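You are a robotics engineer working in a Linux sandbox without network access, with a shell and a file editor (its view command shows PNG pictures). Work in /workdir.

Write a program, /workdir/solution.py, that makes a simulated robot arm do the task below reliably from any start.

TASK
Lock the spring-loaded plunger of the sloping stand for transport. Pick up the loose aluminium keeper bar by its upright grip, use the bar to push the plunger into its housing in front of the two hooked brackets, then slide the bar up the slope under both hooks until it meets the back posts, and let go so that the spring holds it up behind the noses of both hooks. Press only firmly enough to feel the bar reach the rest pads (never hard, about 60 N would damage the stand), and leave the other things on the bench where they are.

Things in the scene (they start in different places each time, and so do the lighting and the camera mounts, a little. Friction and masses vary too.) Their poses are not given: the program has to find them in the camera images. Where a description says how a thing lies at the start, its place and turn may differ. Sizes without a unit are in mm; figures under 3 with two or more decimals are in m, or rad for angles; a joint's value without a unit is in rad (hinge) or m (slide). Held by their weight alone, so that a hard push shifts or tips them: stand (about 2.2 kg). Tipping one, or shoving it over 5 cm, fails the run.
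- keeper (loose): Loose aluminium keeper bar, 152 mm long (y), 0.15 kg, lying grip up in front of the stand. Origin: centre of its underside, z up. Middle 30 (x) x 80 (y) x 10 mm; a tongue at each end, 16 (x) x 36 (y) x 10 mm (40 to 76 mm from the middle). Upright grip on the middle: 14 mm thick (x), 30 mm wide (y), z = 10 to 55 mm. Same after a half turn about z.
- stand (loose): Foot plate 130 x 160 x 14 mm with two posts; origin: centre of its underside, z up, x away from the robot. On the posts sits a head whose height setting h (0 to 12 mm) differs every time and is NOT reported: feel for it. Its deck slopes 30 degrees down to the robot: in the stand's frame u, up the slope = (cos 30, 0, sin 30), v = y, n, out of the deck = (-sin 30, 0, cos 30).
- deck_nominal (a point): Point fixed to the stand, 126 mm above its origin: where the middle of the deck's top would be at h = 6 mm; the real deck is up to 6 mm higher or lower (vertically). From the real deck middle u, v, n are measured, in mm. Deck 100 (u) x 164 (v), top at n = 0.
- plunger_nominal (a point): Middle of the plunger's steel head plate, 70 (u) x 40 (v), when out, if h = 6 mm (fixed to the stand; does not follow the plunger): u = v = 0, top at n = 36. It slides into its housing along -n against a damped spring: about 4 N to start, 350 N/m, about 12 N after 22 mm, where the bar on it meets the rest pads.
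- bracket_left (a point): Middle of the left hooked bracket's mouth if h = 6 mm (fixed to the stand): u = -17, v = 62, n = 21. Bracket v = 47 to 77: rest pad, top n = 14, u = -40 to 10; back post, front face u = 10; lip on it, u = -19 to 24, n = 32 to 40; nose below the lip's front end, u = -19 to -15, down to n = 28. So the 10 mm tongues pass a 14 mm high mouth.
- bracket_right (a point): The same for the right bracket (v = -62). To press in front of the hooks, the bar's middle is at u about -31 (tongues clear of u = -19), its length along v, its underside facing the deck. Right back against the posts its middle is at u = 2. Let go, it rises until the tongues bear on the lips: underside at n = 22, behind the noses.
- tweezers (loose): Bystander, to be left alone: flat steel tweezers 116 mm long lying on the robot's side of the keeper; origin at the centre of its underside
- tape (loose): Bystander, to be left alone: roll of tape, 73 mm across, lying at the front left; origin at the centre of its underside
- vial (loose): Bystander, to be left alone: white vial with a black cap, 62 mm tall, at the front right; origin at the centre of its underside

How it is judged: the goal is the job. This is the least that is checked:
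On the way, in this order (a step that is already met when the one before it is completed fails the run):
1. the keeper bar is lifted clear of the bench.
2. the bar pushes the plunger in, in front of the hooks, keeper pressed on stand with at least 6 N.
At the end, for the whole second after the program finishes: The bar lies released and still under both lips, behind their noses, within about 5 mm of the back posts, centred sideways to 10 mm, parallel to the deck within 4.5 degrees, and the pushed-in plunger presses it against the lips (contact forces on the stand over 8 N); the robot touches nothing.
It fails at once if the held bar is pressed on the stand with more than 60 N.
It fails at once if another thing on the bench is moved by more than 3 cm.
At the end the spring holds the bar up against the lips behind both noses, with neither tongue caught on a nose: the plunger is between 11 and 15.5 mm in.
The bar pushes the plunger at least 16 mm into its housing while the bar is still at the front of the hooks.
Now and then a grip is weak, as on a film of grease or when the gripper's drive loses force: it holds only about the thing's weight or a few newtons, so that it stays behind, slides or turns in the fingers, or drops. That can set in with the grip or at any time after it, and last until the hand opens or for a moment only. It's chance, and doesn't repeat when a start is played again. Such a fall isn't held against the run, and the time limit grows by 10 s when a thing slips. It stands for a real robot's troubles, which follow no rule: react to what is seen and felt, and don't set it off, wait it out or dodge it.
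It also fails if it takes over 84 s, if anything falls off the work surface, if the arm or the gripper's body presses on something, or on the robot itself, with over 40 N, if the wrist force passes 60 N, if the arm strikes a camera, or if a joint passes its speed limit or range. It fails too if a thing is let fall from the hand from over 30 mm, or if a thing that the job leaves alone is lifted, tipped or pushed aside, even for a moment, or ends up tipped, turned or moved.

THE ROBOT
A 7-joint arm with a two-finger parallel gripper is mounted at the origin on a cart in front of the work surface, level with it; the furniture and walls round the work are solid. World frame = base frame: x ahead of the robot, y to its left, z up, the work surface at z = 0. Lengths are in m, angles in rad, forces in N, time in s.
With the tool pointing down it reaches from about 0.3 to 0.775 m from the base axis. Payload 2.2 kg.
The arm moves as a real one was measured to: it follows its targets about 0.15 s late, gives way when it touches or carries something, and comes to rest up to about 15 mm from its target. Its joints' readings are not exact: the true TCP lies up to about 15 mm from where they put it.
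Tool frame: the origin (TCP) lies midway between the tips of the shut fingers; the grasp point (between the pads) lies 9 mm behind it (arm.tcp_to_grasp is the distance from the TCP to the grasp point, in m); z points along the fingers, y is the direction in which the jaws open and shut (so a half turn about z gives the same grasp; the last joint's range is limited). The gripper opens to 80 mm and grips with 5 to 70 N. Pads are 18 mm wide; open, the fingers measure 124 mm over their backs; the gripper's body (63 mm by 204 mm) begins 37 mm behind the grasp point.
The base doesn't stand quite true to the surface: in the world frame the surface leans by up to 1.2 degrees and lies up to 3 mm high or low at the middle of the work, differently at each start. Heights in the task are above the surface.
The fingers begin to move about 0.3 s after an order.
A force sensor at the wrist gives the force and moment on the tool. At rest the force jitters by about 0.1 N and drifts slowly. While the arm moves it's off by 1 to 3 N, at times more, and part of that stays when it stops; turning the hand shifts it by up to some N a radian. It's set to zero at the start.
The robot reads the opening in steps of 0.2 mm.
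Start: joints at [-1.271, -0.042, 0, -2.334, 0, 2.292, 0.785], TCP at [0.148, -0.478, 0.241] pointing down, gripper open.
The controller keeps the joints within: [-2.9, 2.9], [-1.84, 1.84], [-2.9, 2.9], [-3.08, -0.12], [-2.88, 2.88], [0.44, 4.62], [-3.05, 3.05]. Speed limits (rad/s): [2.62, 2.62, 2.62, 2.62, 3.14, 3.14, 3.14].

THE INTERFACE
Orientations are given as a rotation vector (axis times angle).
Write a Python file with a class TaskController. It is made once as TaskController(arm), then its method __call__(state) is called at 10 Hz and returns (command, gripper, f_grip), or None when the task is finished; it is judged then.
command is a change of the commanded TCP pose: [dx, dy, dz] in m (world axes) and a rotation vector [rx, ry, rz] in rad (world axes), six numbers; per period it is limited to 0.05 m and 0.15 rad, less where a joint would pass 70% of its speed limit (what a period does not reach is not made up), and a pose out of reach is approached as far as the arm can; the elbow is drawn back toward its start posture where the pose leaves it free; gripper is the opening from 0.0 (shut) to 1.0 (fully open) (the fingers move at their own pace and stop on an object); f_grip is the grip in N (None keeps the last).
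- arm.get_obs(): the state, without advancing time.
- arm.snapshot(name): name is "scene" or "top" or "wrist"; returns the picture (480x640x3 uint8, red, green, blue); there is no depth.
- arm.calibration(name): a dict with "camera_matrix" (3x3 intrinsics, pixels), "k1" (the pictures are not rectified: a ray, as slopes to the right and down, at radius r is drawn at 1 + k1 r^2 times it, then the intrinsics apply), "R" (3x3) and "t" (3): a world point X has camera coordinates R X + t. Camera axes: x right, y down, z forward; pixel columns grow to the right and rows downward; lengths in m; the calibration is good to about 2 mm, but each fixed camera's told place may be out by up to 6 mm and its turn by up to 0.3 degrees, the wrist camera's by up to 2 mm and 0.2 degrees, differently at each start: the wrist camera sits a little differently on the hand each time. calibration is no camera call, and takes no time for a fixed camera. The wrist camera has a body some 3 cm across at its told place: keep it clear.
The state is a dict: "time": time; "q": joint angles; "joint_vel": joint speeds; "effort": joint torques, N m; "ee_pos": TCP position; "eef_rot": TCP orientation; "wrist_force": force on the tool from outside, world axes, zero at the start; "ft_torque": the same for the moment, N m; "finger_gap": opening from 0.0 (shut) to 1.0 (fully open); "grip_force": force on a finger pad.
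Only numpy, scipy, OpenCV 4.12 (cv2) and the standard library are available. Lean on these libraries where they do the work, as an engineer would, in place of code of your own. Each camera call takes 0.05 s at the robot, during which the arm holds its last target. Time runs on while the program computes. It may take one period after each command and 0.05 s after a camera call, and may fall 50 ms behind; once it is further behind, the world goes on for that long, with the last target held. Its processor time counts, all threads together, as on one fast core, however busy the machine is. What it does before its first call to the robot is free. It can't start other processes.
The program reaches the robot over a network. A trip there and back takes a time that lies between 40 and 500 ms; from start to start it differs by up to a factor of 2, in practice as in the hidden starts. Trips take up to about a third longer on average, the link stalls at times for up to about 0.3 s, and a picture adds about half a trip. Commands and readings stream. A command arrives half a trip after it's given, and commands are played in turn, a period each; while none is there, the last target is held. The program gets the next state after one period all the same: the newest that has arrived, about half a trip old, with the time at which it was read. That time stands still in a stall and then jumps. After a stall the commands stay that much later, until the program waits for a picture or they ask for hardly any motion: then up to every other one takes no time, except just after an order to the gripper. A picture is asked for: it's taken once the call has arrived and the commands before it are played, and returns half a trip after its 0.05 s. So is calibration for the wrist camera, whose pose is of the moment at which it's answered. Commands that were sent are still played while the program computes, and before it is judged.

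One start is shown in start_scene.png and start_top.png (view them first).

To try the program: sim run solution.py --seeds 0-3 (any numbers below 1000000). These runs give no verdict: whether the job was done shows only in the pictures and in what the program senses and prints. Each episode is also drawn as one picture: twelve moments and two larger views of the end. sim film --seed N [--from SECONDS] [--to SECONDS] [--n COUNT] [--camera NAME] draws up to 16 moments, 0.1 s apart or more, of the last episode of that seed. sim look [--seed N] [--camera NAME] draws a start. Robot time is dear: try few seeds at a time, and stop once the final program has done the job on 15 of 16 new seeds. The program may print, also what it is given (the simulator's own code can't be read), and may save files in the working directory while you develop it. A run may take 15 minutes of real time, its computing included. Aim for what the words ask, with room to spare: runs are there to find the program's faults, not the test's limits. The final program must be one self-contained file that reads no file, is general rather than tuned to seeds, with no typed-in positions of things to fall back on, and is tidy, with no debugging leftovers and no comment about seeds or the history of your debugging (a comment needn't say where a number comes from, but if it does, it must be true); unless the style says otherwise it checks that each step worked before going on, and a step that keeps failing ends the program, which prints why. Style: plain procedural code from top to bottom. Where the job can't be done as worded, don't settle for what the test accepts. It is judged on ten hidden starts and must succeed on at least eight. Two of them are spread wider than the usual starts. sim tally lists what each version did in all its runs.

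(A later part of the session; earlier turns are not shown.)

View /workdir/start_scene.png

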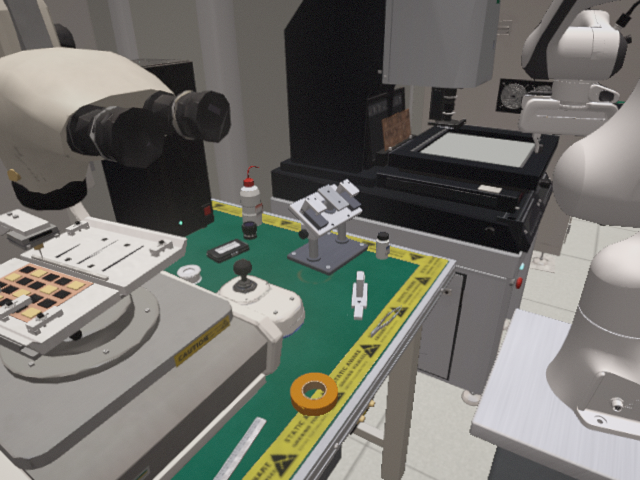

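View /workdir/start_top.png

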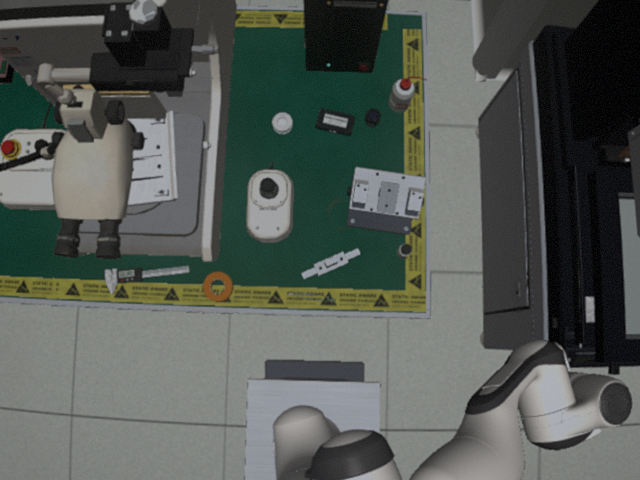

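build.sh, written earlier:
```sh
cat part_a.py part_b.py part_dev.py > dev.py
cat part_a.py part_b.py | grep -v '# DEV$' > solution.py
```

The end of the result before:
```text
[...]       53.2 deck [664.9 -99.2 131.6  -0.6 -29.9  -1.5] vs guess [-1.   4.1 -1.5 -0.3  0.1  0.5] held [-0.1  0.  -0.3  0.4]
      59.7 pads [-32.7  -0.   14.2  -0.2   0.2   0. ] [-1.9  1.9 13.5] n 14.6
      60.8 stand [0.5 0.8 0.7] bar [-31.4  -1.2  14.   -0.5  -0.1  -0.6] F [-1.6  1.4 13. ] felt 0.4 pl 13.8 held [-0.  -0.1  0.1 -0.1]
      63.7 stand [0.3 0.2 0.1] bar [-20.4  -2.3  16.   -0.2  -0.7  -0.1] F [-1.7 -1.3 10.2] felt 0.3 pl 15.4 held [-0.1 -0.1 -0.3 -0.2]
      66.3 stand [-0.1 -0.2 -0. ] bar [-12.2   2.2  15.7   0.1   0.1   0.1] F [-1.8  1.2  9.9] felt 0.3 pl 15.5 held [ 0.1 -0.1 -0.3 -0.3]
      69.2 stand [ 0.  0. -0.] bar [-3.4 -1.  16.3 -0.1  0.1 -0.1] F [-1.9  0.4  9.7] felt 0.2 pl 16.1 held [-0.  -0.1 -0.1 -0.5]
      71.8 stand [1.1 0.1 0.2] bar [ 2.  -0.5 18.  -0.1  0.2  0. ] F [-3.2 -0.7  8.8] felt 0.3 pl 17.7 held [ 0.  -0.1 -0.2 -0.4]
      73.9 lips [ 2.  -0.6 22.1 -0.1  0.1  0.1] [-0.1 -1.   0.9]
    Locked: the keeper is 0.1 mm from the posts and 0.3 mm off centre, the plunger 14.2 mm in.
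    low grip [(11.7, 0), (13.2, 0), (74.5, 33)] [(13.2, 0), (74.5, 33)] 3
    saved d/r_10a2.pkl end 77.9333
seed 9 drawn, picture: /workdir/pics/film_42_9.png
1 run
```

```bash
cd /workdir && python3 -c "
import pickle,numpy as np
np.set_printoptions(precision=2,suppress=True,linewidth=200)
log,pics,notes=pickle.load(open('d/r_10a2.pkl','rb'))
for l in log[::4]:
    s=l[0]
    if 19<s['time']<42: print(round(s['time'],1),np.array(s['q']),(np.array(s['ee_pos'])*1000).round(), (l[1][:3,3]*1000).round(), round(s['grip_force']), np.array(s['wrist_force']).round(1))
print(max((np.linalg.norm(l[0]['wrist_force']),l[0]['time']) for l in log))
"; sim film --seed 9 --from 20 --to 42 --n 12; sim tally | tail -4
```

```text
19.2 [-0.12  0.23 -0.05 -2.28  0.    2.47  1.05] [516. -91. 136.] [522. -91.  63.] 0 [-2.2 -0.9  0.4]
19.6 [-0.14  0.38 -0.04 -2.22  0.03  2.48  1.04] [514. -91.  81.] [522. -91.  44.] 0 [-0.6 -1.  -0.4]
20.0 [-0.16  0.49 -0.02 -2.16  0.05  2.48  1.02] [518. -92.  44.] [522. -91.  44.] 0 [-0.4  0.5 -0.3]
20.4 [-0.16  0.49 -0.02 -2.15  0.05  2.48  1.02] [520. -92.  43.] [522. -91.  43.] 0 [-0.3  0.4 -0.3]
20.7 [-0.17  0.49 -0.01 -2.15  0.05  2.48  1.02] [520. -92.  43.] [522. -91.  33.] 0 [-0.2  0.3 -0.1]
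21.2 [-0.18  0.51  0.   -2.14  0.06  2.48  1.01] [520. -92.  38.] [522. -91.  18.] 0 [-0.4  0.4 -0.6]
21.6 [-0.2   0.54  0.01 -2.12  0.07  2.48  0.99] [521. -91.  26.] [522. -91.   5.] 0 [-0.6 -0.2 -0.4]
22.0 [-0.21  0.59  0.02 -2.09  0.07  2.48  0.98] [522. -91.  11.] [522. -91.  -1.] 0 [-0.4  0.1  0.4]
22.4 [-0.21  0.6   0.02 -2.09  0.07  2.47  0.98] [522. -91.   7.] [522. -91.  -1.] 4 [-2.6  0.7  7.8]
22.8 [-0.21  0.6   0.03 -2.09  0.07  2.47  0.98] [522. -92.   7.] [522. -91.  -1.] 5 [-6.9 -5.1 11.1]
23.2 [-0.23  0.6   0.03 -2.09  0.07  2.46  0.98] [ 518. -101.    7.] [522. -91.  -1.] 67 [-9.1 -7.9 13.5]
23.9 [-0.23  0.6   0.03 -2.09  0.07  2.46  0.98] [ 518. -101.    7.] [522. -91.  29.] 67 [-8.9 -7.9 13.4]
24.2 [-0.23  0.6   0.03 -2.08  0.07  2.46  0.98] [520. -96.   8.] [522. -91.  62.] 66 [-0.9  0.4 -3.5]
24.6 [-0.23  0.53  0.04 -2.09  0.07  2.41  0.98] [530. -92.  43.] [522. -91. 144.] 66 [-0.5  0.5 -2.1]
25.0 [-0.23  0.4   0.04 -2.09  0.07  2.28  0.98] [532. -93. 105.] [522. -90. 179.] 66 [-0.3  0.3 -2.2]
25.4 [-0.24  0.26  0.04 -2.09  0.07  2.14  0.98] [527. -91. 175.] [518. -84. 180.] 66 [-0.4  0.1 -0. ]
25.9 [-0.24  0.25  0.05 -2.09  0.07  2.14  0.91] [524. -88. 176.] [512. -71. 180.] 66 [-0.8 -0.  -2.7]
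26.2 [-0.24  0.25  0.08 -2.1   0.05  2.13  0.63] [521. -75. 173.] [504. -56. 180.] 66 [ 0.5  0.4 -2.6]
26.6 [-0.24  0.22  0.11 -2.15  0.02  2.14  0.27] [511. -61. 176.] [496. -42. 181.] 66 [-0.3  0.4 -2.1]
27.0 [-0.24  0.16  0.14 -2.24  0.01  2.24 -0.17] [502. -45. 176.] [491. -32. 181.] 66 [ 0.3  0.2 -2. ]
27.4 [-0.23  0.1   0.15 -2.33  0.01  2.34 -0.54] [495. -37. 176.] [490. -29. 181.] 66 [-0.6 -0.1 -2.6]
27.9 [-0.22  0.07  0.15 -2.37  0.03  2.39 -0.74] [490. -31. 177.] [490. -29. 175.] 66 [-1.   0.4 -2.1]
28.2 [-0.22  0.07  0.14 -2.38  0.07  2.4  -0.79] [489. -30. 175.] [490. -30. 163.] 66 [-1.1  0.2 -2.2]
28.6 [-0.22  0.08  0.12 -2.39  0.2   2.42 -0.91] [486. -30. 169.] [490. -30. 146.] 39 [ 0.3 -0.4 -0.9]
29.1 [-0.23  0.12  0.1  -2.4   0.41  2.42 -1.12] [484. -29. 152.] [489. -31. 126.] 70 [-0.7  0.3 -1.4]
29.4 [-0.27  0.18  0.1  -2.39  0.63  2.42 -1.34] [483. -34. 131.] [489. -32. 106.] 70 [-0.9  0.2 -1.3]
29.8 [-0.35  0.26  0.12 -2.35  0.8   2.33 -1.53] [483. -35. 110.] [489. -32.  87.] 70 [-1.  -0.4 -0.9]
30.2 [-0.44  0.37  0.14 -2.29  0.91  2.22 -1.68] [482. -35.  89.] [489. -33.  71.] 70 [ 0.1  0.3 -1.1]
30.6 [-0.52  0.48  0.18 -2.23  0.97  2.11 -1.78] [483. -35.  71.] [489. -33.  60.] 70 [-0.3  0.6 -1.8]
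31.0 [-0.59  0.57  0.21 -2.18  0.98  2.04 -1.83] [483. -35.  57.] [489. -33.  56.] 70 [-0.3  0.4 -2. ]
31.4 [-0.64  0.62  0.24 -2.14  0.98  2.   -1.86] [485. -35.  50.] [489. -33.  56.] 70 [-1.3 -0.  -1.4]
31.9 [-0.67  0.63  0.27 -2.14  0.98  2.   -1.86] [487. -34.  51.] [489. -33.  55.] 70 [-1.  -0.1 -1.8]
32.2 [-0.69  0.64  0.29 -2.14  0.98  2.   -1.86] [488. -34.  53.] [489. -33.  44.] 70 [-0.9  0.1 -1.9]
32.6 [-0.71  0.65  0.31 -2.13  0.98  2.   -1.86] [486. -33.  50.] [489. -33.  30.] 70 [-1.3  0.5 -1.4]
33.0 [-0.73  0.7   0.32 -2.12  0.96  2.01 -1.87] [485. -32.  36.] [485. -32.  36.] 70 [-2.1 -1.7  4.9]
33.4 [-0.75  0.71  0.34 -2.11  0.95  2.01 -1.87] [486. -32.  36.] [485. -32.  36.] 70 [-2.5 -0.9  6.4]
33.8 [-0.77  0.72  0.35 -2.11  0.94  2.01 -1.87] [484. -33.  34.] [485. -32.  36.] 0 [-0.9 -0.   0.4]
34.2 [-0.78  0.72  0.37 -2.11  0.93  2.01 -1.86] [484. -32.  35.] [485. -32.  36.] 0 [-0.8 -0.2 -0.1]
34.6 [-0.79  0.73  0.38 -2.11  0.92  2.01 -1.86] [484. -32.  36.] [485. -32.  44.] 0 [-0.7  0.2 -0. ]
35.0 [-0.8   0.73  0.39 -2.11  0.92  2.01 -1.85] [483. -32.  36.] [485. -32. 110.] 0 [-0.7 -0.2 -0.5]
35.5 [-0.85  0.64  0.44 -2.12  0.92  1.96 -1.79] [498. -35.  85.] [486. -32. 112.] 0 [-1.3  0.4  0.6]
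35.8 [-0.86  0.55  0.44 -2.17  0.92  1.94 -1.76] [488. -33. 109.] [486. -32. 118.] 0 [-1.2  0.6 -0.2]
36.2 [-0.85  0.53  0.44 -2.18  0.92  1.95 -1.75] [490. -33. 114.] [486. -32. 127.] 0 [-0.9 -0.2  0.3]
36.6 [-0.81  0.45  0.44 -2.21  0.89  2.03 -1.7 ] [492. -30. 123.] [487. -31. 137.] 0 [-1.1 -0.6 -0.9]
37.0 [-0.77  0.37  0.44 -2.25  0.86  2.11 -1.65] [491. -30. 129.] [488. -31. 149.] 0 [-0.5 -0.3 -0.2]
37.4 [-0.68  0.28  0.42 -2.29  0.78  2.2  -1.54] [493. -27. 140.] [488. -30. 159.] 0 [-0.4  0.6  0.3]
37.9 [-0.59  0.2   0.38 -2.33  0.65  2.3  -1.39] [492. -26. 151.] [489. -30. 169.] 0 [-0.2  0.6 -0.5]
38.2 [-0.49  0.14  0.35 -2.36  0.47  2.37 -1.21] [492. -26. 161.] [489. -29. 177.] 0 [-0.3  0.8 -0.3]
38.6 [-0.41  0.1   0.3  -2.37  0.28  2.4  -1.02] [492. -26. 170.] [490. -29. 181.] 0 [-0.8  0.4 -0.3]
39.0 [-0.35  0.08  0.27 -2.38  0.14  2.4  -0.88] [491. -26. 176.] [490. -30. 180.] 0 [-0.7  0.1  0.5]
39.4 [-0.31  0.07  0.23 -2.38  0.07  2.4  -0.81] [492. -27. 179.] [489. -37. 173.] 0 [-0.8  0.4 -0.3]
39.9 [-0.27  0.07  0.2  -2.38  0.07  2.4  -0.67] [490. -31. 177.] [488. -47. 163.] 0 [-0.8  0.6  0. ]
40.2 [-0.24  0.07  0.15 -2.4   0.06  2.42 -0.26] [486. -39. 172.] [487. -55. 155.] 0 [-1.5  0.   0. ]
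40.6 [-0.21  0.09  0.1  -2.4   0.06  2.45  0.27] [485. -49. 162.] [486. -57. 152.] 0 [ 0.4 -0.2 -0.5]
41.0 [-0.19  0.11  0.07 -2.4   0.06  2.47  0.64] [485. -56. 155.] [486. -57. 152.] 0 [-0.2 -0.1 -0.3]
(np.float64(19.59681569060824), 22.9667)
picture: /workdir/pics/part_2_9.png
version 20, devf.py: 1 runs, on seeds 17; peak wrist force 13 N, highest fall 0 mm, largest shift of a thing to be left alone 0 mm
version 21, devf.py: 1 runs, on seeds 9; peak wrist force 14 N, highest fall 91 mm, largest shift of a thing to be left alone 0 mm
version 22, devf.py: 1 runs, on seeds 9; peak wrist force 21 N, highest fall 80 mm, largest shift of a thing to be left alone 0 mm
The program as it stands hasn't run.
```

```bash
cd /workdir && sh build.sh; awk 'length>120' solution.py; python3 - <<'E'
import ast,re,collections
s=open('solution.py').read(); t=ast.parse(s)
names=collections.Counter(re.findall(r'[A-Za-z_]\w*',s))
defs=set()
for n in ast.walk(t):
    if isinstance(n,ast.Name) and isinstance(n.ctx,ast.Store): defs.add(n.id)
    if isinstance(n,(ast.FunctionDef,ast.ClassDef)): defs.add(n.name)
    if isinstance(n,ast.alias): defs.add(n.asname or n.name)
print([d for d in defs if names[d]<2])
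for f in ast.walk(t):
    if isinstance(f,ast.FunctionDef):
        used={n.id for n in ast.walk(f) if isinstance(n,ast.Name) and isinstance(n.ctx,ast.Load)}
        st={n.id for n in ast.walk(f) if isinstance(n,ast.Name) and isinstance(n.ctx,ast.Store)}|{a.arg for a in f.args.args}
        u=st-used-{'_'}
        if u: print(f.name,u)
E
sim run solution.py --seeds 200-203
```

```text
['TaskController', '__init__', '__call__']
seed 200: ran (52.96 s, 1.41 s of it while the program computed)
  peaks (forces smoothed over 0.04 s; joint_speed as a share of its limit): {'wrist_N': 14.24, 'joint_speed': 0.51}
  printed:
    Starting again: the grip was too weak to lift the keeper.
    Locked: the keeper is 0.6 mm from the posts and 1.5 mm off centre, the plunger 14.1 mm in.
seed 201: ran (42.16 s, 0.89 s of it while the program computed)
  peaks (forces smoothed over 0.04 s; joint_speed as a share of its limit): {'wrist_N': 12.98, 'joint_speed': 0.36}
  printed:
    Locked: the keeper is 0.3 mm from the posts and 0.3 mm off centre, the plunger 14.2 mm in.
seed 202: ran (39.42 s, 0.92 s of it while the program computed)
  peaks (forces smoothed over 0.04 s; joint_speed as a share of its limit): {'wrist_N': 14.5, 'joint_speed': 0.47}
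  printed:
    Locked: the keeper is 0.3 mm from the posts and 0.0 mm off centre, the plunger 14.2 mm in.
seed 203: ran (41.69 s, 1.08 s of it while the program computed)
  peaks (forces smoothed over 0.04 s; joint_speed as a share of its limit): {'wrist_N': 12.64, 'joint_speed': 0.48}
  printed:
    Locked: the keeper is 0.1 mm from the posts and 1.5 mm off centre, the plunger 14.0 mm in.
seed 200 drawn, picture: /workdir/pics/film_46_200.png
seed 201 drawn, picture: /workdir/pics/film_46_201.png
seed 202 drawn, picture: /workdir/pics/film_46_202.png
seed 203 drawn, picture: /workdir/pics/film_46_203.png
4 run
```

View /workdir/pics/film_46_200.png

```bash
cd /workdir && sim run solution.py --seeds 204-209
```

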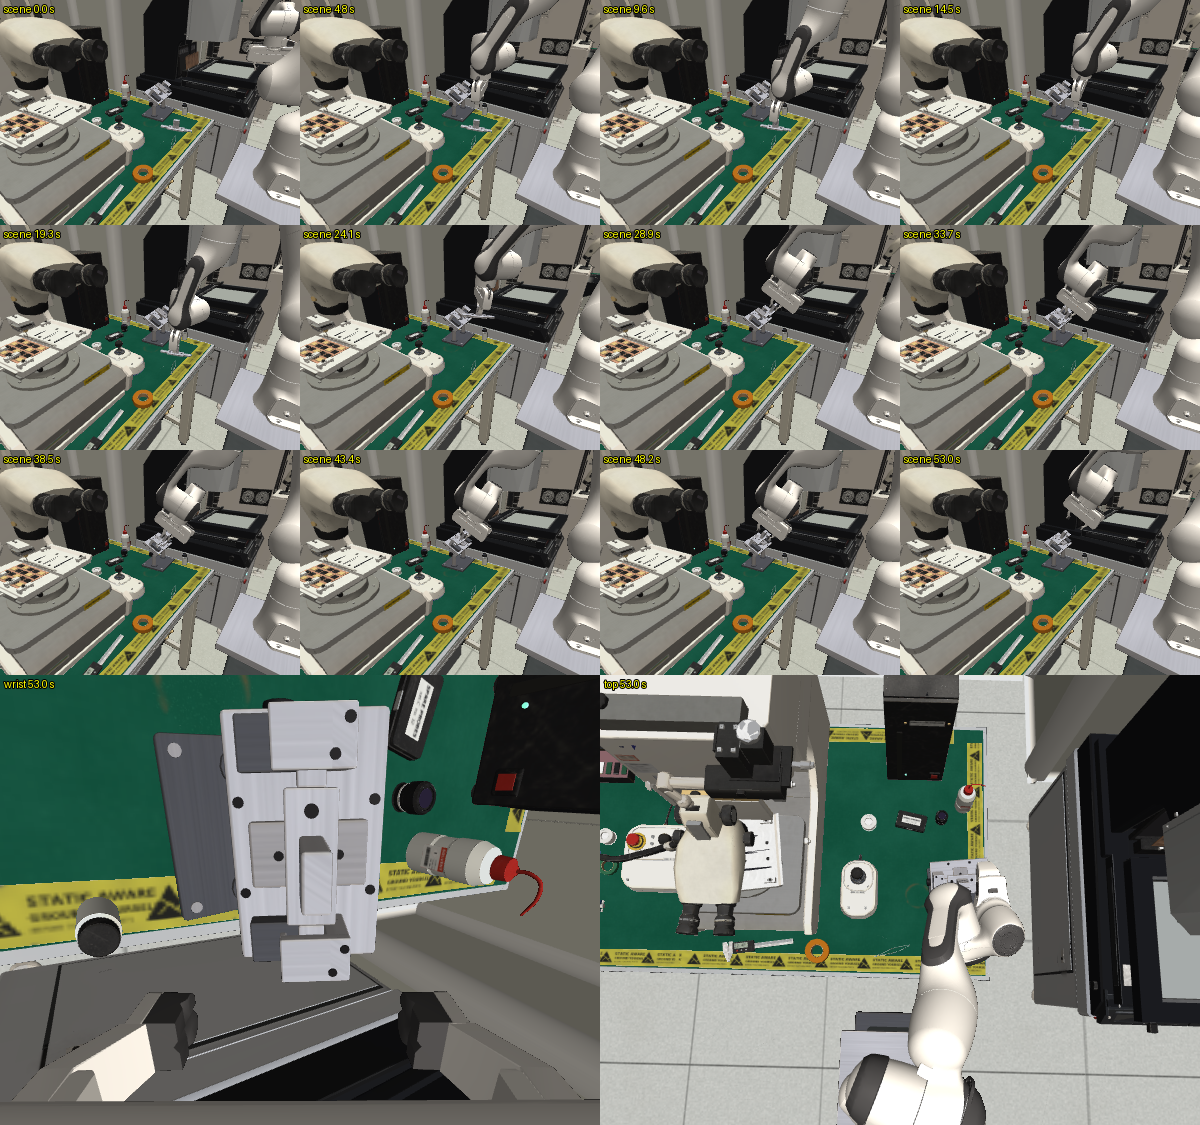

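```text
seed 204: ran (40.25 s, 0.82 s of it while the program computed)
  peaks (forces smoothed over 0.04 s; joint_speed as a share of its limit): {'wrist_N': 14.72, 'joint_speed': 0.33}
  printed:
    Locked: the keeper is 0.2 mm from the posts and 0.4 mm off centre, the plunger 14.2 mm in.
seed 205: ran (44.79 s, 1.04 s of it while the program computed)
  peaks (forces smoothed over 0.04 s; joint_speed as a share of its limit): {'wrist_N': 14.59, 'joint_speed': 0.53}
  printed:
    Locked: the keeper is 0.6 mm from the posts and 0.7 mm off centre, the plunger 14.2 mm in.
seed 206: ran (42.32 s, 0.82 s of it while the program computed)
  peaks (forces smoothed over 0.04 s; joint_speed as a share of its limit): {'wrist_N': 13.57, 'joint_speed': 0.44}
  printed:
    Locked: the keeper is 1.4 mm from the posts and 0.8 mm off centre, the plunger 13.2 mm in.
seed 207: ran (55.35 s, 1.26 s of it while the program computed)
  peaks (forces smoothed over 0.04 s; joint_speed as a share of its limit): {'wrist_N': 13.65, 'joint_speed': 0.48}
  printed:
    Locked: the keeper is 0.3 mm from the posts and 0.4 mm off centre, the plunger 14.3 mm in.
seed 208: ran (39.44 s, 0.97 s of it while the program computed)
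  peaks (forces smoothed over 0.04 s; joint_speed as a share of its limit): {'wrist_N': 13.21, 'joint_speed': 0.46}
  printed:
    Locked: the keeper is 0.0 mm from the posts and 0.1 mm off centre, the plunger 14.3 mm in.
seed 209: ran (39.89 s, 0.89 s of it while the program computed)
  peaks (forces smoothed over 0.04 s; joint_speed as a share of its limit): {'wrist_N': 14.09, 'joint_speed': 0.47}
  printed:
    Locked: the keeper is 0.0 mm from the posts and 0.2 mm off centre, the plunger 14.1 mm in.
seed 204 drawn, picture: /workdir/pics/film_52_204.png
seed 205 drawn, picture: /workdir/pics/film_52_205.png
seed 206 drawn, picture: /workdir/pics/film_52_206.png
seed 207 drawn, picture: /workdir/pics/film_52_207.png
seed 208 drawn, picture: /workdir/pics/film_52_208.png
seed 209 drawn, picture: /workdir/pics/film_52_209.png
6 run
```

View /workdir/pics/film_52_206.png

```bash
cd /workdir && sim run solution.py --seeds 210-215; sim tally | tail -3
```

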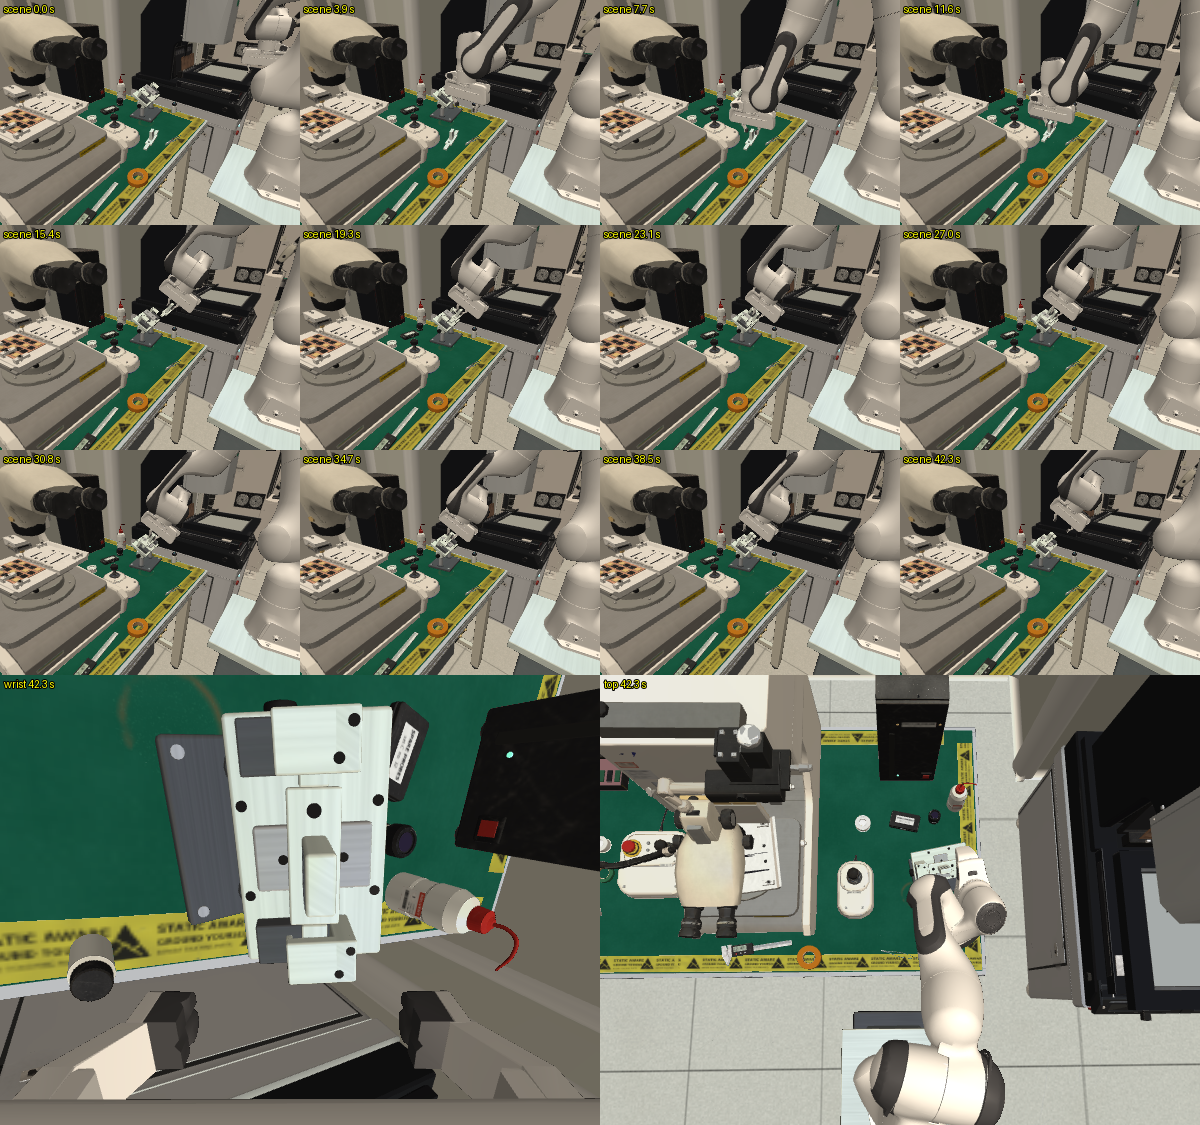

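```text
seed 210: ran (39.84 s, 1.1 s of it while the program computed)
  peaks (forces smoothed over 0.04 s; joint_speed as a share of its limit): {'wrist_N': 12.94, 'joint_speed': 0.43}
  printed:
    Locked: the keeper is 0.1 mm from the posts and 0.2 mm off centre, the plunger 14.1 mm in.
seed 211: ran (43.88 s, 0.69 s of it while the program computed)
  peaks (forces smoothed over 0.04 s; joint_speed as a share of its limit): {'wrist_N': 14.27, 'joint_speed': 0.29}
  printed:
    Locked: the keeper is 0.0 mm from the posts and 0.1 mm off centre, the plunger 14.1 mm in.
seed 212: ran (42.86 s, 1.0 s of it while the program computed)
  peaks (forces smoothed over 0.04 s; joint_speed as a share of its limit): {'wrist_N': 12.94, 'joint_speed': 0.49}
  printed:
    The grip is weak; gripping anew.
    Locked: the keeper is 0.3 mm from the posts and 0.8 mm off centre, the plunger 14.3 mm in.
seed 213: ran (41.93 s, 0.82 s of it while the program computed)
  peaks (forces smoothed over 0.04 s; joint_speed as a share of its limit): {'wrist_N': 13.59, 'joint_speed': 0.47}
  printed:
    Locked: the keeper is 0.0 mm from the posts and 0.5 mm off centre, the plunger 14.0 mm in.
seed 214: ran (43.2 s, 0.82 s of it while the program computed)
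  peaks (forces smoothed over 0.04 s; joint_speed as a share of its limit): {'wrist_N': 16.16, 'joint_speed': 0.41}
  printed:
    The keeper is caught under something; drawing it away.
    Locked: the keeper is 0.7 mm from the posts and 0.4 mm off centre, the plunger 14.3 mm in.
seed 215: ran (38.93 s, 0.96 s of it while the program computed)
  peaks (forces smoothed over 0.04 s; joint_speed as a share of its limit): {'wrist_N': 13.81, 'joint_speed': 0.46}
  printed:
    Locked: the keeper is 0.0 mm from the posts and 1.8 mm off centre, the plunger 14.3 mm in.
seed 210 drawn, picture: /workdir/pics/film_58_210.png
seed 211 drawn, picture: /workdir/pics/film_58_211.png
seed 212 drawn, picture: /workdir/pics/film_58_212.png
seed 213 drawn, picture: /workdir/pics/film_58_213.png
seed 214 drawn, picture: /workdir/pics/film_58_214.png
seed 215 drawn, picture: /workdir/pics/film_58_215.png
6 run
version 21, devf.py: 1 runs, on seeds 9; peak wrist force 14 N, highest fall 91 mm, largest shift of a thing to be left alone 0 mm
version 22, devf.py: 1 runs, on seeds 9; peak wrist force 21 N, highest fall 80 mm, largest shift of a thing to be left alone 0 mm
version 23, solution.py as it stands: 16 runs, on seeds 200-215; peak wrist force 16 N, highest fall 0 mm, largest shift of a thing to be left alone 0 mm
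```

```bash
cd /workdir && sim film --seed 214 --from 4 --to 16 --n 9 --camera wrist; sim tally | head -30
```

View /workdir/pics/film_58_214.png

```text
picture: /workdir/pics/part_3_214.png
versions 1-11: 23 runs
version 12, devf.py: 1 runs, on seeds 9; peak wrist force 17 N, highest fall 114 mm, largest shift of a thing to be left alone 0 mm
version 13, devf.py: 1 runs, on seeds 10; peak wrist force 11 N, highest fall 0 mm, largest shift of a thing to be left alone 0 mm
version 14, devf.py: 1 runs, on seeds 12; peak wrist force 14 N, highest fall 0 mm, largest shift of a thing to be left alone 0 mm
version 15, devf.py: 1 runs, on seeds 15; peak wrist force 16 N, highest fall 0 mm, largest shift of a thing to be left alone 0 mm
version 16, devf.py: 1 runs, on seeds 15; peak wrist force 12 N, highest fall 0 mm, largest shift of a thing to be left alone 0 mm
version 17, devf.py: 1 runs, on seeds 17; peak wrist force 2 N, highest fall 118 mm, largest shift of a thing to be left alone 0 mm
version 18, dev.py: 6 runs, on seeds 102,111,121,140,146,158; peak wrist force 44 N, highest fall 0 mm, largest shift of a thing to be left alone 0 mm
version 19, dev.py: 4 runs, on seeds 102,111,121,138; peak wrist force 18 N, highest fall 0 mm, largest shift of a thing to be left alone 0 mm
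version 20, devf.py: 1 runs, on seeds 17; peak wrist force 13 N, highest fall 0 mm, largest shift of a thing to be left alone 0 mm
version 21, devf.py: 1 runs, on seeds 9; peak wrist force 14 N, highest fall 91 mm, largest shift of a thing to be left alone 0 mm
version 22, devf.py: 1 runs, on seeds 9; peak wrist force 21 N, highest fall 80 mm, largest shift of a thing to be left alone 0 mm
version 23, solution.py as it stands: 16 runs, on seeds 200-215; peak wrist force 16 N, highest fall 0 mm, largest shift of a thing to be left alone 0 mm
```

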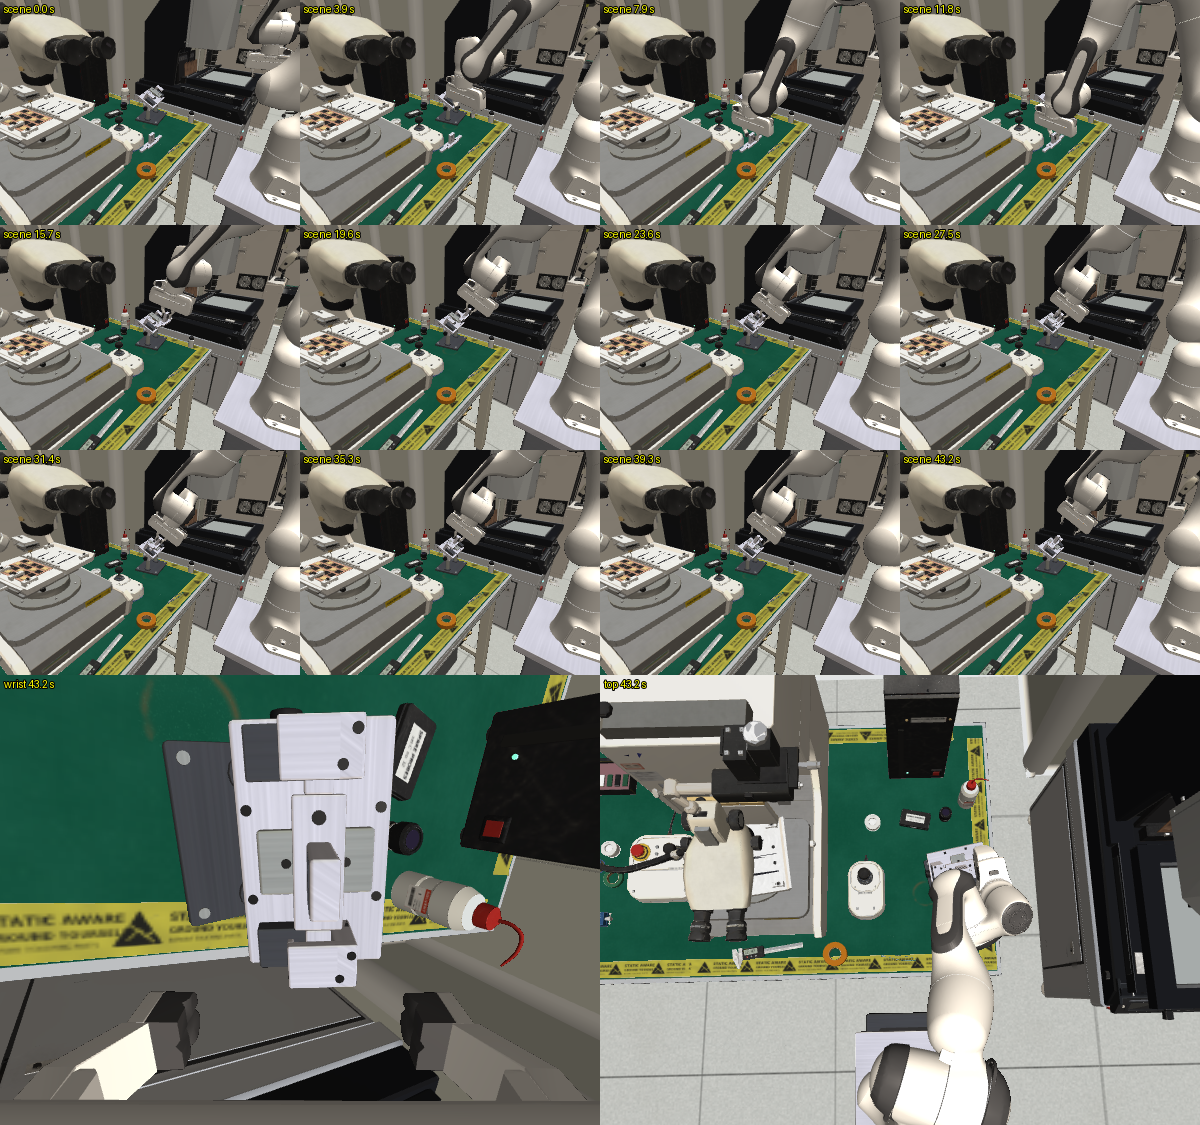

